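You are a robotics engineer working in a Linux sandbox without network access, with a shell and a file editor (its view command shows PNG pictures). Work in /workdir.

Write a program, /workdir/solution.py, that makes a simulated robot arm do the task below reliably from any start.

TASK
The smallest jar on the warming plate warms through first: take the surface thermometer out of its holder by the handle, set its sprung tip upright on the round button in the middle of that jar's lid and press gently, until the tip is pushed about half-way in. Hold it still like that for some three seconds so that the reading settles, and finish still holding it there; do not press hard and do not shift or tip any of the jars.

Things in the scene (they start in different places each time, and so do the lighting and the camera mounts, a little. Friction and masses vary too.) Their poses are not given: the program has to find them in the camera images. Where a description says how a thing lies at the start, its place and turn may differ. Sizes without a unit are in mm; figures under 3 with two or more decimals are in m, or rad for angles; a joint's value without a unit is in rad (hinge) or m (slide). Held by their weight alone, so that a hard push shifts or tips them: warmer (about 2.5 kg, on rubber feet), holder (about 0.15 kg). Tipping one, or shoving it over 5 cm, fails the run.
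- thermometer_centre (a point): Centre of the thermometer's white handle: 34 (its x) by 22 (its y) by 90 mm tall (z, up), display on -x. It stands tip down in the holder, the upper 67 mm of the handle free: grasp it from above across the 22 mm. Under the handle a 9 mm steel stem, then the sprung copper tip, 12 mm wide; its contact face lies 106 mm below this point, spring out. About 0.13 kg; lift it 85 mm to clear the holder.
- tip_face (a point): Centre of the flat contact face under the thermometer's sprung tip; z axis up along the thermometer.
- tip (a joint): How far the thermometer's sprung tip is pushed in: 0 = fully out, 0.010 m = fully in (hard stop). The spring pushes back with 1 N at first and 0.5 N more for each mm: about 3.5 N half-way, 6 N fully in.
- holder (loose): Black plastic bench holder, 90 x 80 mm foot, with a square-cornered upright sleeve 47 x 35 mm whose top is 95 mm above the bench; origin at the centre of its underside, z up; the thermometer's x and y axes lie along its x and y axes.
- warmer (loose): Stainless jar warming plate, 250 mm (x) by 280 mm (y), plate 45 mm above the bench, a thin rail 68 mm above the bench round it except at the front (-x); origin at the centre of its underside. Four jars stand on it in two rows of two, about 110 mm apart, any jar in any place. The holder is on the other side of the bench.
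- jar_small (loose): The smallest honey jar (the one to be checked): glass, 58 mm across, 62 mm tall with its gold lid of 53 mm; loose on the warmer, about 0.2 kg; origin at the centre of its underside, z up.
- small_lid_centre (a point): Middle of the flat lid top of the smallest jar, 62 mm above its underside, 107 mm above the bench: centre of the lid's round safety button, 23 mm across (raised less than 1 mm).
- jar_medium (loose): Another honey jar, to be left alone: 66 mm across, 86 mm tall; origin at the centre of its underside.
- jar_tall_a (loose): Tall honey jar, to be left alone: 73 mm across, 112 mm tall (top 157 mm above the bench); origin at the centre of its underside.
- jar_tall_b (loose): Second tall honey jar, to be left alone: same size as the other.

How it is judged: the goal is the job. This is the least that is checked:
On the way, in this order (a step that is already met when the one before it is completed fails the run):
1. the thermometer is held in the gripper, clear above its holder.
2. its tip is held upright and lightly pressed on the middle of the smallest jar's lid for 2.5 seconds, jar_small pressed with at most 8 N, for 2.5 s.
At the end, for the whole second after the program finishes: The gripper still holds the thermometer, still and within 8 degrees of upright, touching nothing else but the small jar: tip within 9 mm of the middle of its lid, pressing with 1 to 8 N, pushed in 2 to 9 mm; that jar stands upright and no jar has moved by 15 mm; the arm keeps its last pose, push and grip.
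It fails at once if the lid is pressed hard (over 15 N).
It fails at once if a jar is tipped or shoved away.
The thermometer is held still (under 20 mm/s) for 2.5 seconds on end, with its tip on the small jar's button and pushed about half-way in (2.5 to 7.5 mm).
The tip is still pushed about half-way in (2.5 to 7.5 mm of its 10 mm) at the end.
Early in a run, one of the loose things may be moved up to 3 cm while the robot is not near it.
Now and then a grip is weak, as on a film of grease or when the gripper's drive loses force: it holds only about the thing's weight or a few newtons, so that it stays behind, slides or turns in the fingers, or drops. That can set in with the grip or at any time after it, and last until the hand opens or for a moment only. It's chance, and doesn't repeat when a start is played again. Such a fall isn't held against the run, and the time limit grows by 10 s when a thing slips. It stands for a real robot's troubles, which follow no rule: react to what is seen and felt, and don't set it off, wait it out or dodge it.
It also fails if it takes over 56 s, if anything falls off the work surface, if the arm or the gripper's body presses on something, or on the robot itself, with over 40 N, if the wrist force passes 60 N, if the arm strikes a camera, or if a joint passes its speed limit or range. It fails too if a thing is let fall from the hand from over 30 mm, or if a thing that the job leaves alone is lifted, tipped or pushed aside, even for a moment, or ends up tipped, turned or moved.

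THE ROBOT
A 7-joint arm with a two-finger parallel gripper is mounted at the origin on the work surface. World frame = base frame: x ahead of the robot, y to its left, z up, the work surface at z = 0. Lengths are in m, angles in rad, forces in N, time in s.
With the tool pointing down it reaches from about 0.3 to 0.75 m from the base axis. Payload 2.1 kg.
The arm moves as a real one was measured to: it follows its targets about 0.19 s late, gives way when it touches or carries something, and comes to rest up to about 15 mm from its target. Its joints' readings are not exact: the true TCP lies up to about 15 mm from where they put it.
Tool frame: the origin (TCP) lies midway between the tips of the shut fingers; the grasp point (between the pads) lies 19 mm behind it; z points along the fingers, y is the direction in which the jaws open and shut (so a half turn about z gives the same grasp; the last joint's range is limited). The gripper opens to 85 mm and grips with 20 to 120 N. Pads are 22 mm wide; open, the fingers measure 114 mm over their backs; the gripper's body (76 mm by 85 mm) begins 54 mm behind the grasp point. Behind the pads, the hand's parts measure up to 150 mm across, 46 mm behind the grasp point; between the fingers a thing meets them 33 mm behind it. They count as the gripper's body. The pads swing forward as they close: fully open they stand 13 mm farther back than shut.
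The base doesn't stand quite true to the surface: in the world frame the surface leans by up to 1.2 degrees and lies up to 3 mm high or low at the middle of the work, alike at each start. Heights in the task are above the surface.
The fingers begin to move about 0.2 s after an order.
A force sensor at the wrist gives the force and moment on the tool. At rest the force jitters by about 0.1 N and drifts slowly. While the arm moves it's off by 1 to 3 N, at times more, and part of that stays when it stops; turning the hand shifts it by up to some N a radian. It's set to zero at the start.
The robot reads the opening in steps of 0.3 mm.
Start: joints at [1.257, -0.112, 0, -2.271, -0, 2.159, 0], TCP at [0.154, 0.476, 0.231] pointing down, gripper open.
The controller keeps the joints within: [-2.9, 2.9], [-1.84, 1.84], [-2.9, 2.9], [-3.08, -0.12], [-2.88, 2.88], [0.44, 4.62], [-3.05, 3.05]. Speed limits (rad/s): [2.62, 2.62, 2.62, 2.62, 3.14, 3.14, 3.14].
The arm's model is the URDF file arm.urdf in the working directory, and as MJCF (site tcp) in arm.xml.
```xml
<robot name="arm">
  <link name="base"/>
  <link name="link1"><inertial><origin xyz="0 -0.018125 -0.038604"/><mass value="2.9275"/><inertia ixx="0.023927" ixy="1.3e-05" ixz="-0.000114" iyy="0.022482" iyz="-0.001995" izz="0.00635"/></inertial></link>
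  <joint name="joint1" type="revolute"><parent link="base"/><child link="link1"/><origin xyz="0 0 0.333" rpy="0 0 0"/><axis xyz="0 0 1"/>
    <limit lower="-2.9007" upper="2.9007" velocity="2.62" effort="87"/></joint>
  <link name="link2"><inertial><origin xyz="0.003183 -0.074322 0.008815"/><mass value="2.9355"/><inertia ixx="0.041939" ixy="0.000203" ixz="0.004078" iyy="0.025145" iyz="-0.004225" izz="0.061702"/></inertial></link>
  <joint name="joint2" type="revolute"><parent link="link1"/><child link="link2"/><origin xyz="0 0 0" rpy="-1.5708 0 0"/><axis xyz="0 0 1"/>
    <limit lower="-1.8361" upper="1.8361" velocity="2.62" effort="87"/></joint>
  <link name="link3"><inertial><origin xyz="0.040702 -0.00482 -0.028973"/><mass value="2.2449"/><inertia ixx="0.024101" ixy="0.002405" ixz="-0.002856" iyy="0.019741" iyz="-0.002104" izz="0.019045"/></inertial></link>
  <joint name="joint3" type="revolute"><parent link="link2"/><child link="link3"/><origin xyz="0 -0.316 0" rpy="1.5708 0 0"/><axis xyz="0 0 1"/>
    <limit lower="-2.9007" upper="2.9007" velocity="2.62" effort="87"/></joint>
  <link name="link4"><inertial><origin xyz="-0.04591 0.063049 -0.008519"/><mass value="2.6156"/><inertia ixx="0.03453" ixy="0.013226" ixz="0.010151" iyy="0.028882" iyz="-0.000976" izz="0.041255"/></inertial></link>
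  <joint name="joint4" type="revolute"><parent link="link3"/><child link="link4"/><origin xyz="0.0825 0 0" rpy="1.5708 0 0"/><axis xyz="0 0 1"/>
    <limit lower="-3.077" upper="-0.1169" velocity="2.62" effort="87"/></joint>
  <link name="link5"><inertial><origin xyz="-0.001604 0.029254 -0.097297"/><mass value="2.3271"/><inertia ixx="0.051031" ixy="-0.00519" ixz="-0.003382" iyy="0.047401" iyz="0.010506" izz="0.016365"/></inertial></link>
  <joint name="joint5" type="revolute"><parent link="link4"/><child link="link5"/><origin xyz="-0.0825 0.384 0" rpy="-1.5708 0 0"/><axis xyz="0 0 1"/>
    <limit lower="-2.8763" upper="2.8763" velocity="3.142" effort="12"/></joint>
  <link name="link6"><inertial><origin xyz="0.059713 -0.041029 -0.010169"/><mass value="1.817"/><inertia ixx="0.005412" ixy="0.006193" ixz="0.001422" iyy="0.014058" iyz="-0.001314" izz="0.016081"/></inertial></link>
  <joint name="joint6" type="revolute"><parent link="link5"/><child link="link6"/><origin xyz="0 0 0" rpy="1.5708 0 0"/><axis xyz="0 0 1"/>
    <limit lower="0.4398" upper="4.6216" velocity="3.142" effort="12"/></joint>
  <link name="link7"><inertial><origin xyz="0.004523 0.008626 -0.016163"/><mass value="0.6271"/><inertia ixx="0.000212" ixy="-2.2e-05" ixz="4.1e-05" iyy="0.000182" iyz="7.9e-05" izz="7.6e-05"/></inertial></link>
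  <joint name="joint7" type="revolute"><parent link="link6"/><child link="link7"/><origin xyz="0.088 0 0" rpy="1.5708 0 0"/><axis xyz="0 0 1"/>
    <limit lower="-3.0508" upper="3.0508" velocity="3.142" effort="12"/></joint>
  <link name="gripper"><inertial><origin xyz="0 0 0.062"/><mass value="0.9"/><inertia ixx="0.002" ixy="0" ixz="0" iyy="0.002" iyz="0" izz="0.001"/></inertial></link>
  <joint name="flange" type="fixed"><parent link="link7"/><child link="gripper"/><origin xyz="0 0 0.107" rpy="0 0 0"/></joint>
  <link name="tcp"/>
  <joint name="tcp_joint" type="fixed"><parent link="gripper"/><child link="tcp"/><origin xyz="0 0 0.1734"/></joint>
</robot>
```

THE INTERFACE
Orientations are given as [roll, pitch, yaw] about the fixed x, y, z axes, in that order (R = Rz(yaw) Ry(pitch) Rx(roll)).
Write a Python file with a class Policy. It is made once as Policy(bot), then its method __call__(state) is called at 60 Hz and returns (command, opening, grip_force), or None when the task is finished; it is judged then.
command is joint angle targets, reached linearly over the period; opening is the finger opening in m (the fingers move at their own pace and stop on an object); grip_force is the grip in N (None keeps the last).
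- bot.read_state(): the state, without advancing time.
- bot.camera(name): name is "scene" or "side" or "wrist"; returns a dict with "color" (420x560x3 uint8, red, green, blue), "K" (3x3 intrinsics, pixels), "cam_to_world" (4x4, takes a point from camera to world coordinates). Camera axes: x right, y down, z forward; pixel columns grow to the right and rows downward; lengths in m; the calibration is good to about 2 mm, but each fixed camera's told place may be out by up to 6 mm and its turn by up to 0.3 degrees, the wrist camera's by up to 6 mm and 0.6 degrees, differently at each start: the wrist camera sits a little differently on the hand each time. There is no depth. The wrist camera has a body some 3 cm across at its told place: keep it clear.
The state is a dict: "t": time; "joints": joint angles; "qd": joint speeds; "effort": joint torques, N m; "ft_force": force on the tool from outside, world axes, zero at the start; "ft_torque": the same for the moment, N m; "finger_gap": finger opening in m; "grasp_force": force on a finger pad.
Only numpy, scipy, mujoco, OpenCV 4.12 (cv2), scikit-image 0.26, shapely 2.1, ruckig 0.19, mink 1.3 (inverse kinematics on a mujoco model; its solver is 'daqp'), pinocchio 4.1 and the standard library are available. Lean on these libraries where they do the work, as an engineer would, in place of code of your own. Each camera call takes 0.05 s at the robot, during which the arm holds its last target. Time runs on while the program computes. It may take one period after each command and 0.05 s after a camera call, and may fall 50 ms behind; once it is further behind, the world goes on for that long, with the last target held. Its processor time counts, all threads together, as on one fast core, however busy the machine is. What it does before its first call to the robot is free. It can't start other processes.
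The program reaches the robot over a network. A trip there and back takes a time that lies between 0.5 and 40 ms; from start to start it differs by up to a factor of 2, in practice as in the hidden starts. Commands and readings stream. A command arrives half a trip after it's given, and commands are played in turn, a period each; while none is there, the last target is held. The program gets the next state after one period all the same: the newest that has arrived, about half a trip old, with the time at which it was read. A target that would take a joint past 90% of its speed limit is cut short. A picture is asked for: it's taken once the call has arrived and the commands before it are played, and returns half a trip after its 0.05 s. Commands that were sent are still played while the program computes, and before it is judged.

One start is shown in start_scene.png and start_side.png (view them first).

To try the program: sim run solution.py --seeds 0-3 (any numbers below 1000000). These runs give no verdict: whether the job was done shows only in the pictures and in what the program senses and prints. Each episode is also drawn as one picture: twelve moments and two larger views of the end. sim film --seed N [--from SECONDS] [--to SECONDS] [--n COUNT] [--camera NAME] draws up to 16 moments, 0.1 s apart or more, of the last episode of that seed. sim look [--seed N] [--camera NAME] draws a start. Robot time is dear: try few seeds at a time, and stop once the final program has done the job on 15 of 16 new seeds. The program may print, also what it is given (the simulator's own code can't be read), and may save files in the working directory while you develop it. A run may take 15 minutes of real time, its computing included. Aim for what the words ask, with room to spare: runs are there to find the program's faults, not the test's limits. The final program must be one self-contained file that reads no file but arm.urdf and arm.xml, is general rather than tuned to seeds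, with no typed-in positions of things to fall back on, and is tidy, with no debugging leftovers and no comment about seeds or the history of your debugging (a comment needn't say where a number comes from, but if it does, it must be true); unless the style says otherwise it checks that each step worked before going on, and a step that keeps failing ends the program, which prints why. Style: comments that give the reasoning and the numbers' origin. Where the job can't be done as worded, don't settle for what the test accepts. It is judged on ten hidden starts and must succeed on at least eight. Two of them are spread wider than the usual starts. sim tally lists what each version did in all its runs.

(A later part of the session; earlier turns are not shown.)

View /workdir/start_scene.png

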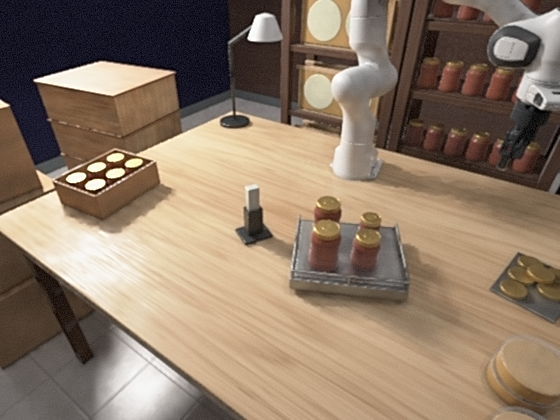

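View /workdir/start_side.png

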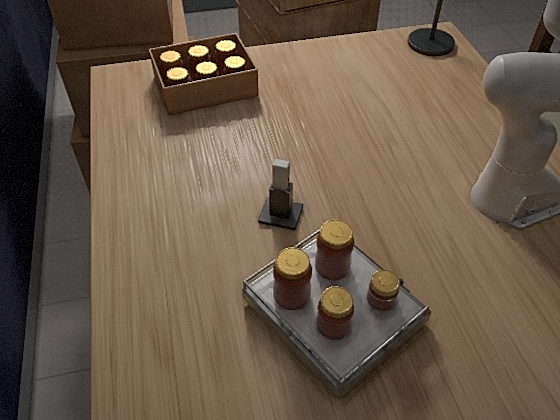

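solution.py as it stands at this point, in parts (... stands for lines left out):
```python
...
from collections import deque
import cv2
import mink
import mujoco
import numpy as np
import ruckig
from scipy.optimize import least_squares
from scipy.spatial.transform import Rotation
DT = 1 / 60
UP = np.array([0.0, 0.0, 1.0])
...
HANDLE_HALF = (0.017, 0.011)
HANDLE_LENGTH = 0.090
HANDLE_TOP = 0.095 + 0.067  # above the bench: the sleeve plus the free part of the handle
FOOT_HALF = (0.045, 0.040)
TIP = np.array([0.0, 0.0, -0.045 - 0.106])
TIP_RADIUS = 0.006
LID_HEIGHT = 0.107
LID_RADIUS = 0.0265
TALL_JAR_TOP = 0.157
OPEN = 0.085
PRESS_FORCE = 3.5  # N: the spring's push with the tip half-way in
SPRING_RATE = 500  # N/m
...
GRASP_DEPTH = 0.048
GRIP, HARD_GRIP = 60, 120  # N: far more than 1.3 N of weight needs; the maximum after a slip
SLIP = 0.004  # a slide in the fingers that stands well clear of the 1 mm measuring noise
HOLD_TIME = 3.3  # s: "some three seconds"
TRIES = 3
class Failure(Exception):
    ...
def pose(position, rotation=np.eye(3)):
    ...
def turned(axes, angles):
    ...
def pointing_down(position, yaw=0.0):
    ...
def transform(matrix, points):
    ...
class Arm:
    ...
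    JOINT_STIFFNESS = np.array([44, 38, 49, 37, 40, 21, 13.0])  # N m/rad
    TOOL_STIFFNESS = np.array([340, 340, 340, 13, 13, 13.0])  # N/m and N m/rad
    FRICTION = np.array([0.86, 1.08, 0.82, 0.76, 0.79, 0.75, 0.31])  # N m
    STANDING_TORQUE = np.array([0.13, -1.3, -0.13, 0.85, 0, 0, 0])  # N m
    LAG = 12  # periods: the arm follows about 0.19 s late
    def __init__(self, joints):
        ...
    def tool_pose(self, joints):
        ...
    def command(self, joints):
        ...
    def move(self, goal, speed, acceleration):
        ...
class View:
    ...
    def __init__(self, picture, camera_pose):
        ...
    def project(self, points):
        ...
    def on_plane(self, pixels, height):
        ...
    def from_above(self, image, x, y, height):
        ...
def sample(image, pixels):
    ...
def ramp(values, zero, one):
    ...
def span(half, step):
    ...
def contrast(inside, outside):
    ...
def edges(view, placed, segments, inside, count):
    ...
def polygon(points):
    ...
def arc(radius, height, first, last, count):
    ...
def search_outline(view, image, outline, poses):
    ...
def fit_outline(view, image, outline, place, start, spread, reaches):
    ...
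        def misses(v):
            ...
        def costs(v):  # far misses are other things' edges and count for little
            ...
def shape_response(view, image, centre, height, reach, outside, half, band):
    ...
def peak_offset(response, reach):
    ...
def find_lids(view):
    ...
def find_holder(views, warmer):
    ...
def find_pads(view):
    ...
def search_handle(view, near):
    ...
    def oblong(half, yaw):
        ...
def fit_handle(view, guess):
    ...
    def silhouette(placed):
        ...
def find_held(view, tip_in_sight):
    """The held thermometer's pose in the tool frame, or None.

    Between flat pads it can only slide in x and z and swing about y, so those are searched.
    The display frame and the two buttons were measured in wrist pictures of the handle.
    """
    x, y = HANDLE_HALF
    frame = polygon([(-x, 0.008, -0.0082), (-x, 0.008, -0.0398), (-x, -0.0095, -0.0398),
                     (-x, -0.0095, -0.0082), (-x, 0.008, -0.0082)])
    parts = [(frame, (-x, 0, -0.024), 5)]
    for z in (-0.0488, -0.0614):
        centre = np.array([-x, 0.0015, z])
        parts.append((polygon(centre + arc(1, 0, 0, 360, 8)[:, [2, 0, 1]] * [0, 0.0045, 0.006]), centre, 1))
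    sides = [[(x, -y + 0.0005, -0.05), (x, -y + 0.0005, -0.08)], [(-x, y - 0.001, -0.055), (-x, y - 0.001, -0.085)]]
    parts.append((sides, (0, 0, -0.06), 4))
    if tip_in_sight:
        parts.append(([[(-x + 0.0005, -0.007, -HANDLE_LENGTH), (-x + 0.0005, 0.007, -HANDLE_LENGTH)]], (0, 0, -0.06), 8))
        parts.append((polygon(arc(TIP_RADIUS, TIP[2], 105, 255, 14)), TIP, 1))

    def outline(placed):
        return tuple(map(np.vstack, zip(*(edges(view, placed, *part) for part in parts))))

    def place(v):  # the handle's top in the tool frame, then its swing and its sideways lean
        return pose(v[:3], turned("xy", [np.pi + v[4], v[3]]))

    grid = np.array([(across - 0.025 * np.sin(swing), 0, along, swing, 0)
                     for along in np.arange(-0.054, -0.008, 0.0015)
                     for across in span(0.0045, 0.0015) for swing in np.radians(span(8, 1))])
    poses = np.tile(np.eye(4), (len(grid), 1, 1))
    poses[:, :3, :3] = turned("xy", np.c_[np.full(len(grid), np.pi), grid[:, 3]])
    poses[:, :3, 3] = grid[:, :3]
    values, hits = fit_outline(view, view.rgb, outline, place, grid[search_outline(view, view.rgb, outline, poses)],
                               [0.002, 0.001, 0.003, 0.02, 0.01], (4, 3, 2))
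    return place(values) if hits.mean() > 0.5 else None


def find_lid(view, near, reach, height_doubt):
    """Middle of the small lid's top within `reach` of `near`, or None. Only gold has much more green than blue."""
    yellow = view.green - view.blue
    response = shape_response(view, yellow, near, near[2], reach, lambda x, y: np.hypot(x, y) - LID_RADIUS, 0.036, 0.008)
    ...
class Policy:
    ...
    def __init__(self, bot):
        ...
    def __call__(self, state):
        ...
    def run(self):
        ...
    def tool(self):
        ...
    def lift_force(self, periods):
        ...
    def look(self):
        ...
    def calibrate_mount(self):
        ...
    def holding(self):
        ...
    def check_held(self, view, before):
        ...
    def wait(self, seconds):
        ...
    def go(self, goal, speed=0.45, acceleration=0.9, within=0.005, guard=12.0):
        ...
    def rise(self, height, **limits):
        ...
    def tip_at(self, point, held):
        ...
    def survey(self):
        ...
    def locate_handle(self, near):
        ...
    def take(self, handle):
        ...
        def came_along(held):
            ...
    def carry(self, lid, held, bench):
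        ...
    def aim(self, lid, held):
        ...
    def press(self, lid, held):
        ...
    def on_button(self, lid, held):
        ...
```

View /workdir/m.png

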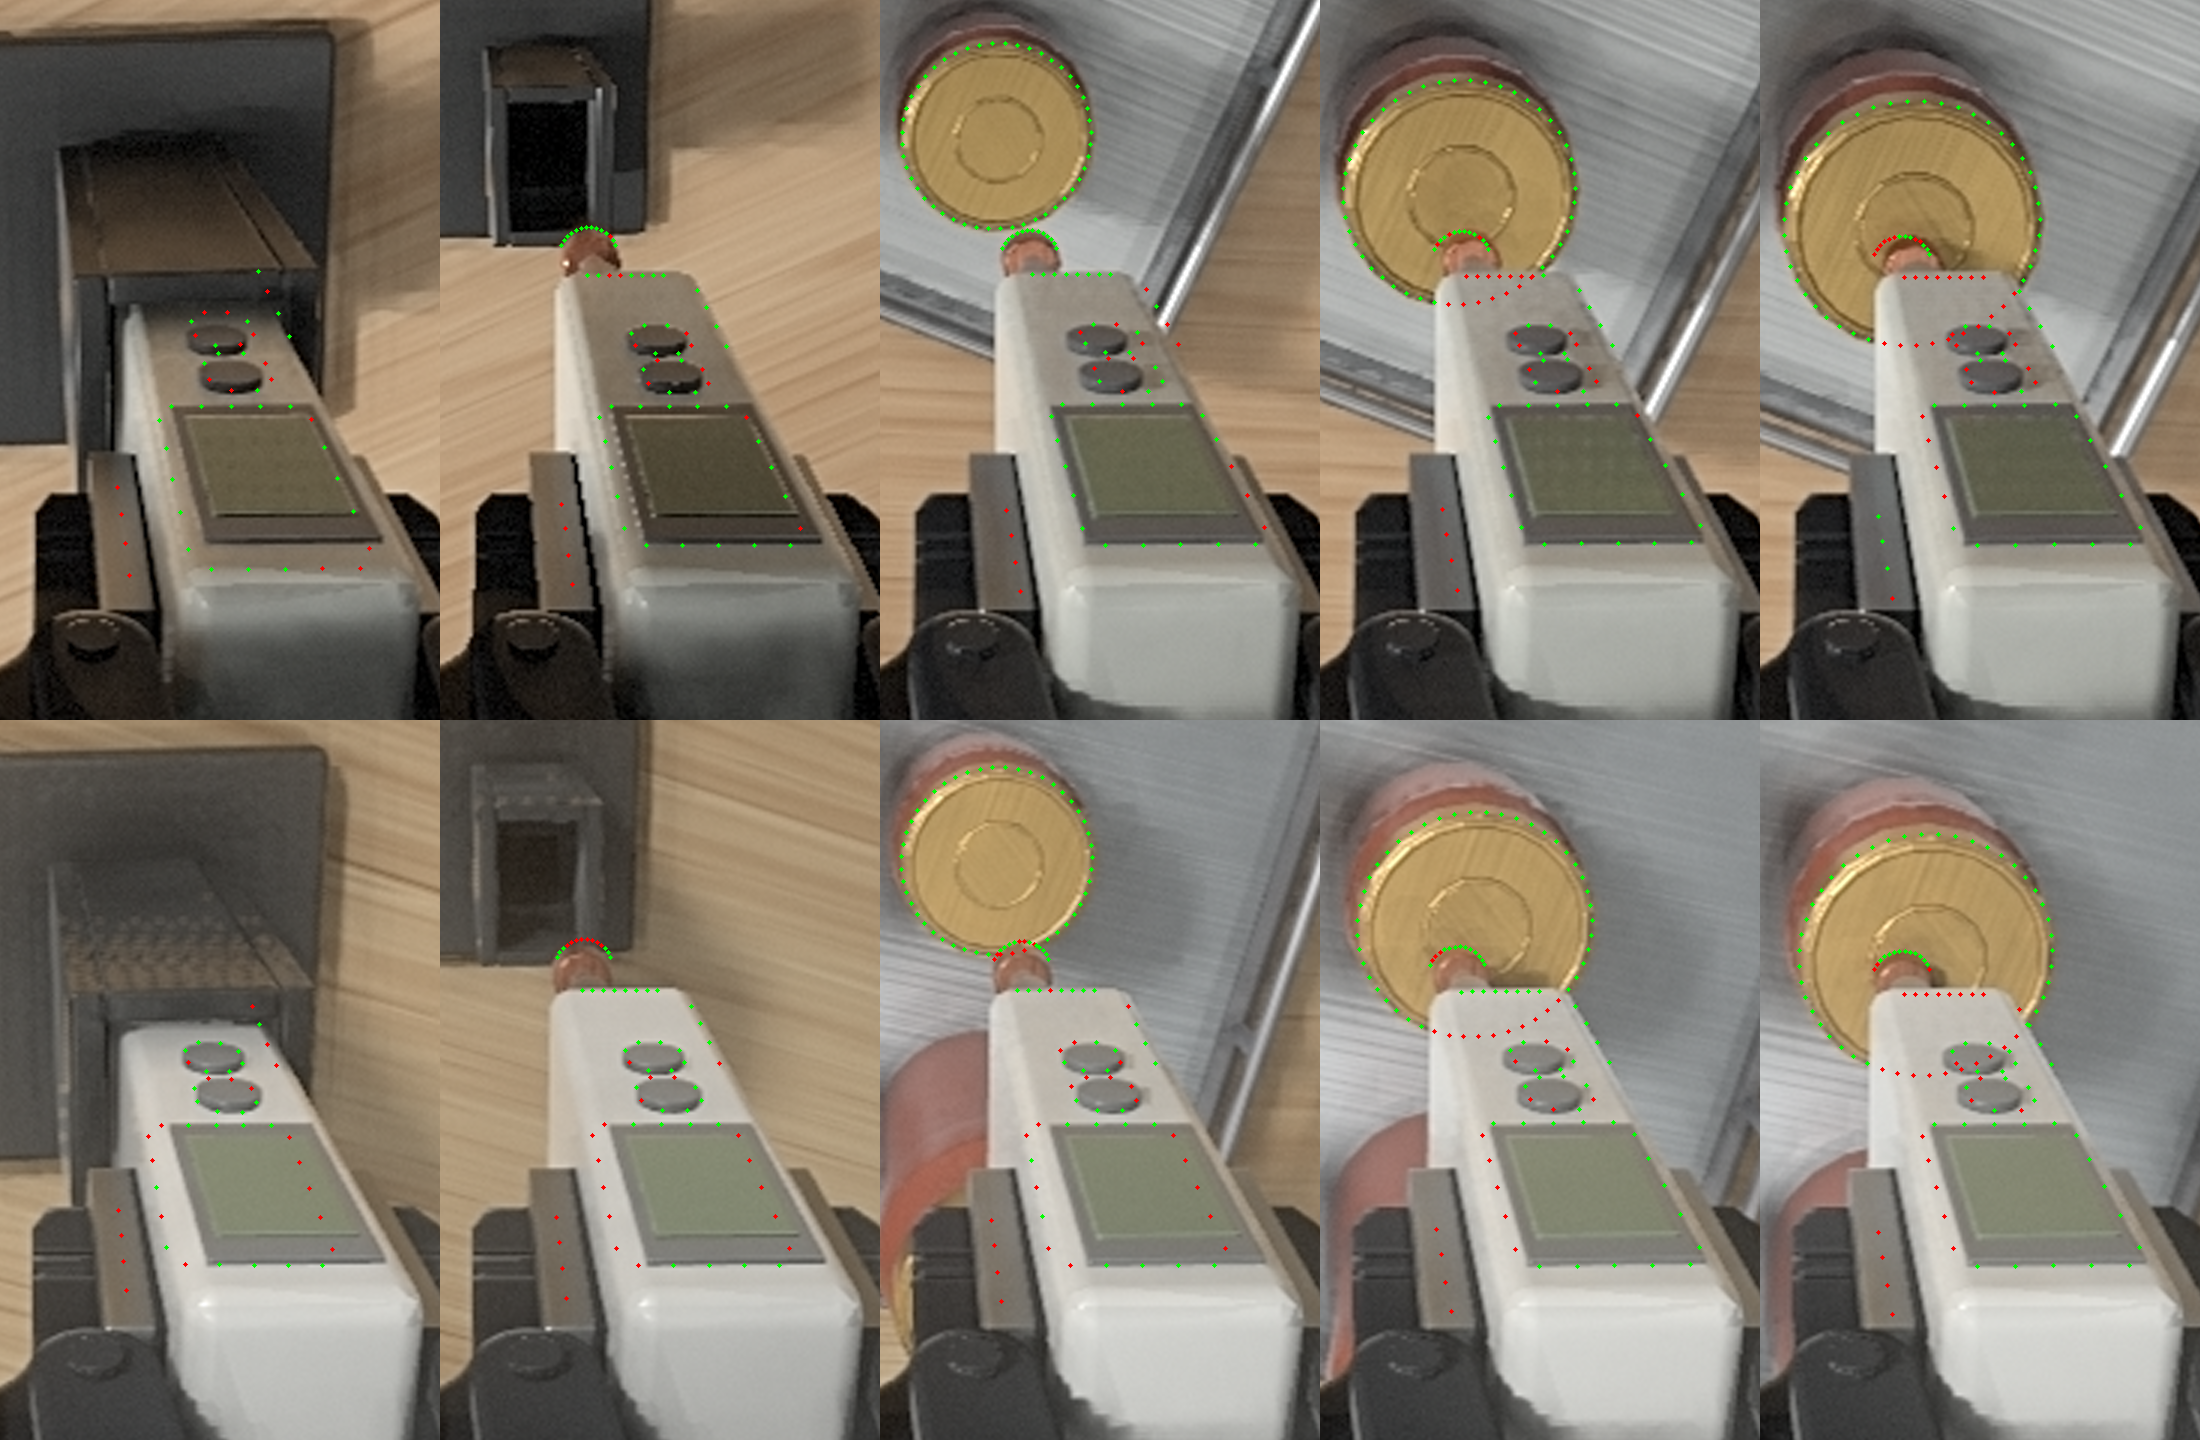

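```bash
cd /workdir; python - <<'E'
s=open('solution.py').read()
s=s.replace("""[(-x, 0.008, -0.0082), (-x, 0.008, -0.0398), (-x, -0.0095, -0.0398),
                     (-x, -0.0095, -0.0082), (-x, 0.008, -0.0082)]""","""[(-x, -0.0078, -0.0082), (-x, -0.0078, -0.0398), (-x, 0.0095, -0.0398),
                     (-x, 0.0095, -0.0082), (-x, -0.0078, -0.0082)]""")
a=s.index("    sides = [[");b=s.index("        parts.append((polygon(arc(TIP_R")
s=s[:a]+"""    x, y, z = x - 0.0006, y - 0.0006, 0.0006 - HANDLE_LENGTH  # the handle's edges are rounded
    parts.append(([[(-x, y, -0.04), (-x, y, -0.07)]], (0, 0, -0.06), 5))
    if tip_in_sight:
        parts.append(([[(-x, -0.007, z), (-x, 0.007, z)], [(-0.012, -y, z), (0.012, -y, z)]], (0, 0, -0.08), 7))
"""+s[b:]
open('solution.py','w').write(s)
E
python dev/t1.py | head -16
```

View /workdir/m.png

```text
0 0.68 0.116 (array([ -4.3,  -0. , -48.1]), array([ -3.6,   1.4, 102.8]))
1 0.88 0.145 (array([ -4.4,   0.1, -48.3]), array([ -3.5,   0.4, 102.7]))
2 0.81 0.128 (array([ -5.8,   0.8, -50.6]), array([ -3.5,   0.2, 100.4]))
  lid 1.0 [523.3 304.4 104.7] [526.3 304.6 200.4]
3 0.65 0.118 (array([ -5.1,   0.3, -49.2]), array([ -2.8,   0.8, 101.7]))
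  lid 0.85 [521.9 304.2 107.2] [527.4 303.  133.9]
4 0.67 0.146 (array([ -5.6,   0.5, -50.3]), array([ -2.3,   0.8, 100.7]))
  lid 0.79 [521.3 304.  108.1] [528.1 302.5 108.5]
0 0.85 0.088 (array([ -5.8,   0.4, -52. ]), array([-2. ,  3.1, 98.9]))
1 0.72 0.114 (array([ -3. ,   0. , -47.3]), array([ -1.9,   1.9, 103.7]))
2 0.8 0.114 (array([ -2.2,  -0.5, -46. ]), array([ -1.8,   2.5, 105. ]))
  lid 0.94 [ 459.  -219.   106.3] [ 461.2 -221.3  195.5]
3 0.75 0.113 (array([ -2.7,  -0.2, -46.9]), array([ -1.8,   2.2, 104.1]))
  lid 0.79 [ 458.8 -217.6  108.9] [ 461.1 -223.8  132.4]
4 0.74 0.115 (array([ -5. ,   0.4, -50.7]), array([ -2.2,   1.9, 100.3]))
  lid 0.79 [ 458.6 -217.1  109.9] [ 460.3 -223.2  114.7]
```

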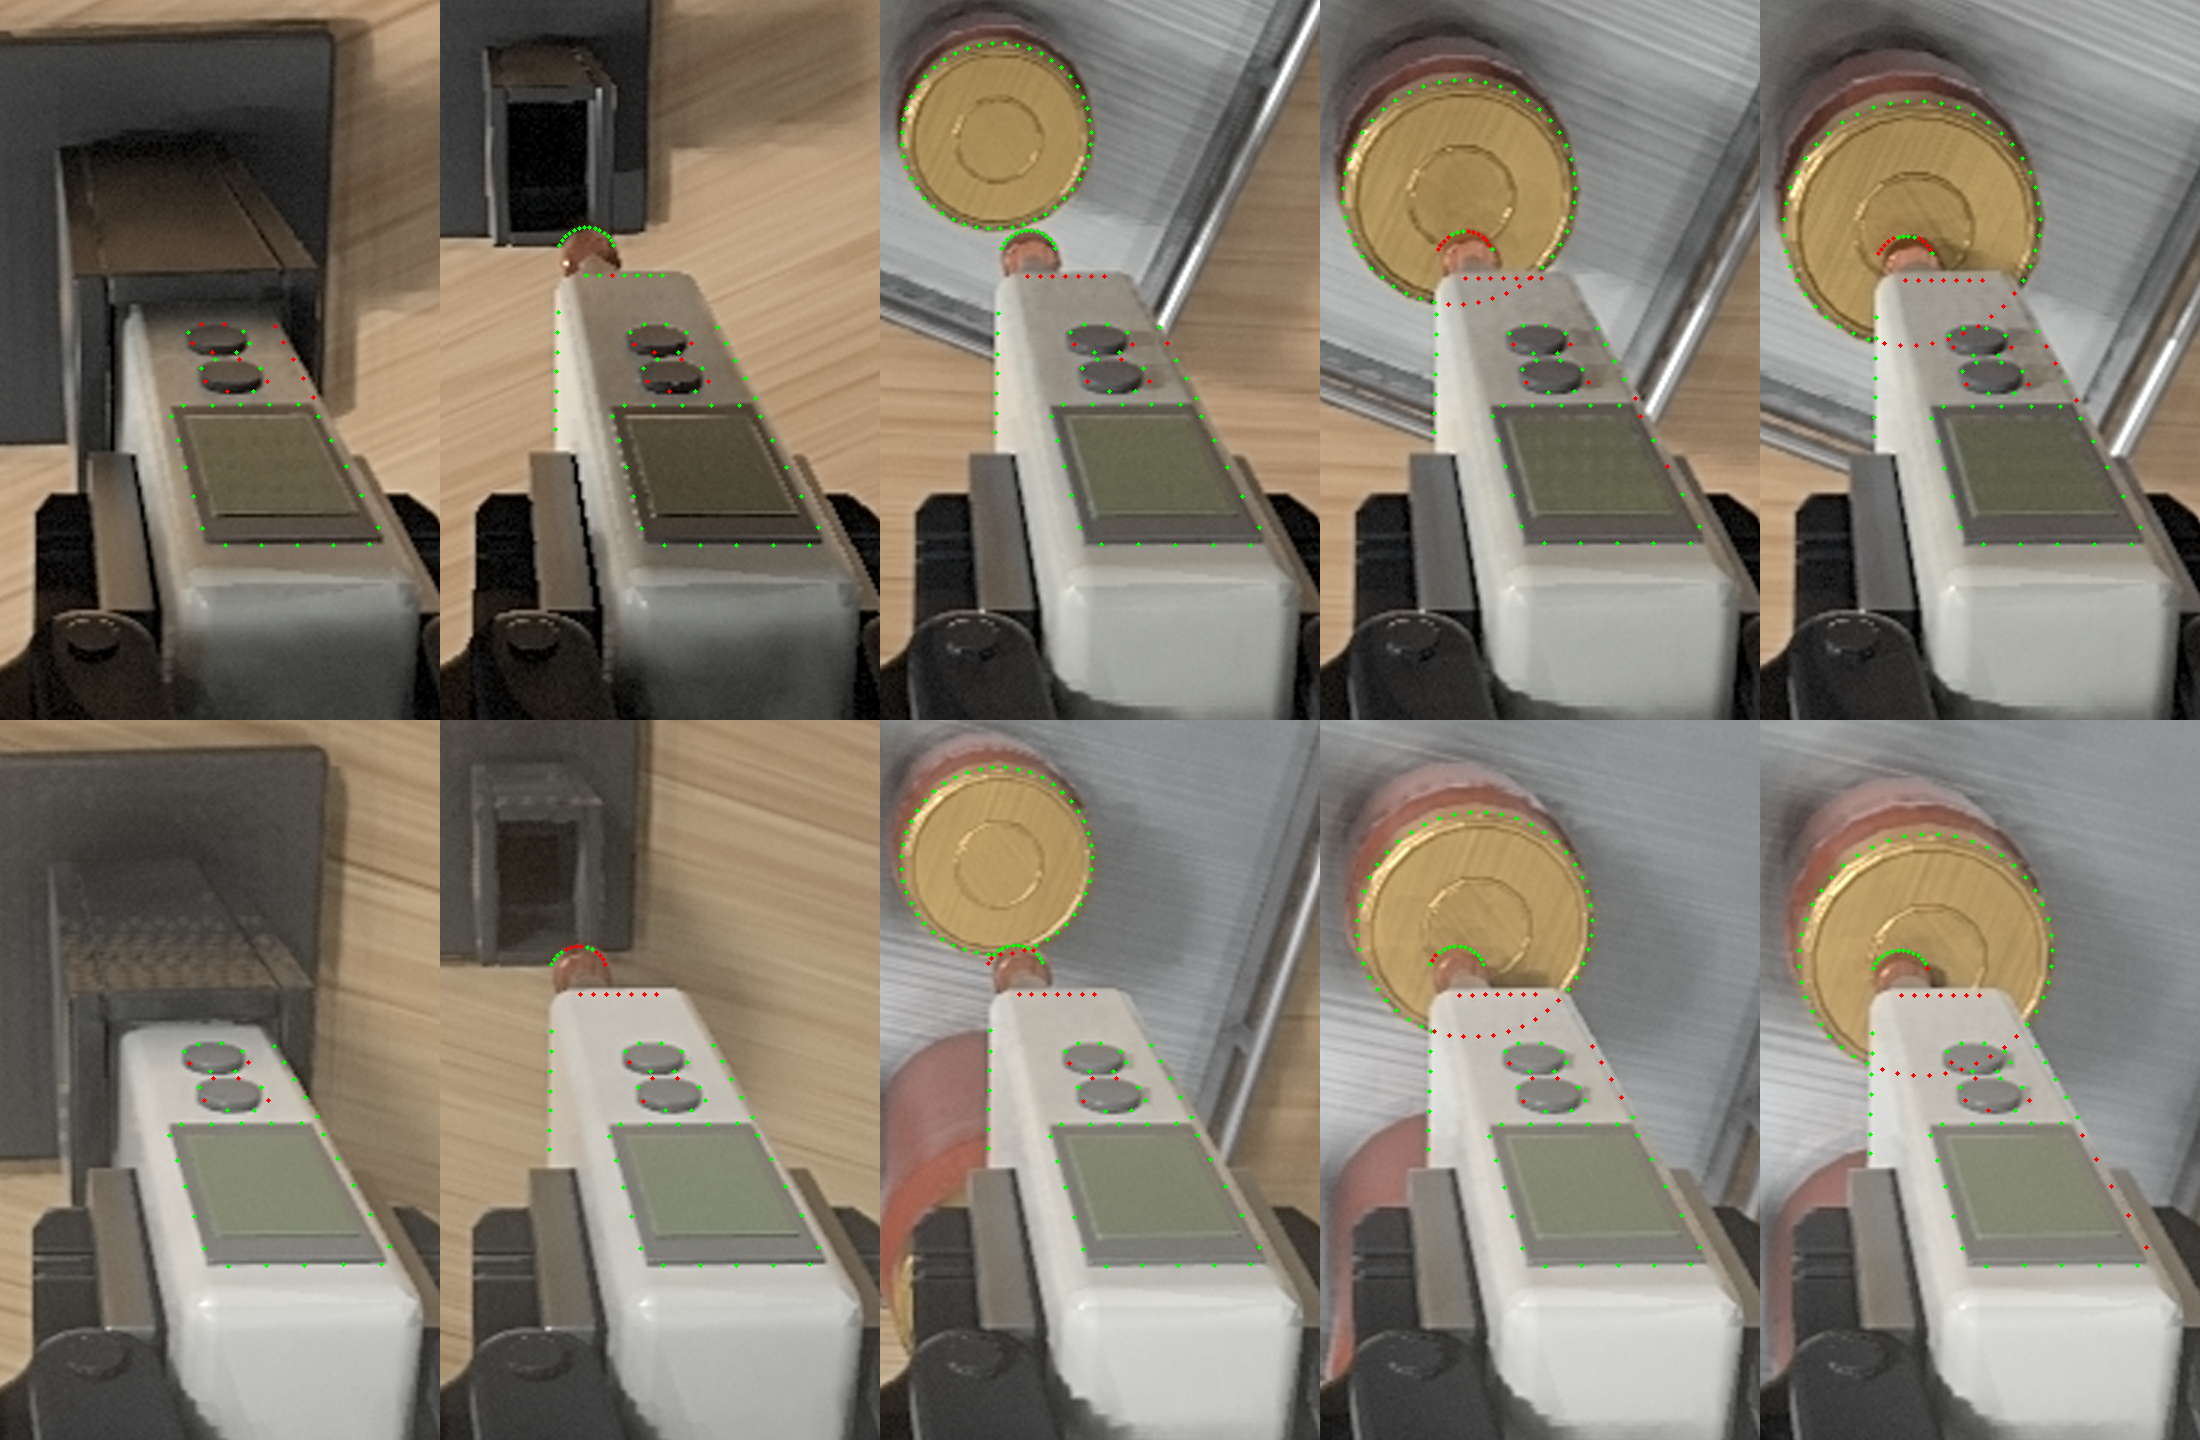

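```bash
cd /workdir; python - <<'E'
s=open('solution.py').read()
a=s.index("    def place(v):  # the handle's top");b=s.index("    return place(values) if hits.mean() > 0.5")
s=s[:a]+'''    def place(v):
        """Sideways shift, slide, swing about the grasp point, sideways lean; takes whole grids too."""
        v = np.asarray(v)
        placed = np.tile(np.eye(4), v.shape[:-1] + (1, 1))
        placed[..., :3, :3] = turned("xy", np.stack([np.pi + v[..., 3], v[..., 2]], axis=-1))
        placed[..., :3, 3] = np.stack([(v[..., 1] + 0.019) * np.sin(v[..., 2]), v[..., 0], v[..., 1]], axis=-1)
        return placed

    grid = np.array([(shift, slide, swing, 0) for shift in span(0.001, 0.001)
                     for slide in np.arange(-0.056, -0.004, 0.001) for swing in np.radians(span(10, 0.5))])
    best = search_outline(view, view.rgb, outline, place(grid))
    values, hits = fit_outline(view, view.rgb, outline, place, grid[best], [0.001, 0.003, 0.02, 0.01], (4, 3, 2))
'''+s[b:]
open('solution.py','w').write(s)
E
python dev/t1.py | head -16
```

View /workdir/m.png

```text
0 0.63 0.226 (array([  2.1,  -1.3, -41.6]), array([-12.2,   0.8, 108.7]))
1 0.57 0.192 (array([  0.2,  -1.1, -40.5]), array([ -1.3,  -0.6, 110.5]))
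2 0.71 0.155 (array([  0.5,  -1.3, -40.1]), array([ -3.3,   0.7, 110.9]))
  lid 1.0 [523.3 304.4 104.7] [526.5 304.1 189.9]
3 0.58 0.15 (array([ -0.1,  -1.1, -39.4]), array([  0.3,   0.4, 111.6]))
  lid 0.85 [521.9 304.2 107.2] [530.6 303.4 124. ]
4 0.68 0.157 (array([  0.5,  -1.2, -40.1]), array([ -3.1,   0.6, 110.9]))
  lid 0.79 [521.3 304.  108.1] [527.2 302.7  98.3]
0 0.78 0.089 (array([  0.3,  -1. , -41.8]), array([ -1.7,   1.3, 109.1]))
1 0.77 0.129 (array([  0.3,  -1.1, -41.8]), array([ -1.8,   2. , 109.1]))
2 0.7 0.136 (array([  0.2,  -1.2, -42. ]), array([ -0.9,   2.4, 108.9]))
  lid 0.94 [ 459.  -219.   106.3] [ 462.1 -221.2  191.6]
3 0.68 0.135 (array([  0.1,  -1. , -42. ]), array([ -0.6,   2.1, 108.9]))
  lid 0.79 [ 458.8 -217.6  108.9] [ 462.3 -223.6  127.6]
4 0.49 0.137 None
Traceback (most recent call last):
  File "/workdir/dev/t1.py", line 19, in <module>
    T=c['cam_to_world']@np.linalg.inv(told);l=find_lid(View(c,T@mount),np.r_[T[:2,3],.107],.05,.01);draw(big);print('  lid',last['h'].mean().round(2),l*1e3,transform(T@H,TIP)*1e3)
                                                                                                                                                                      ~^~
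ValueError: matmul: Input operand 1 does not have enough dimensions (has 0, gufunc core with signature (n?,k),(k,m?)->(n?,m?) requires 1)
```

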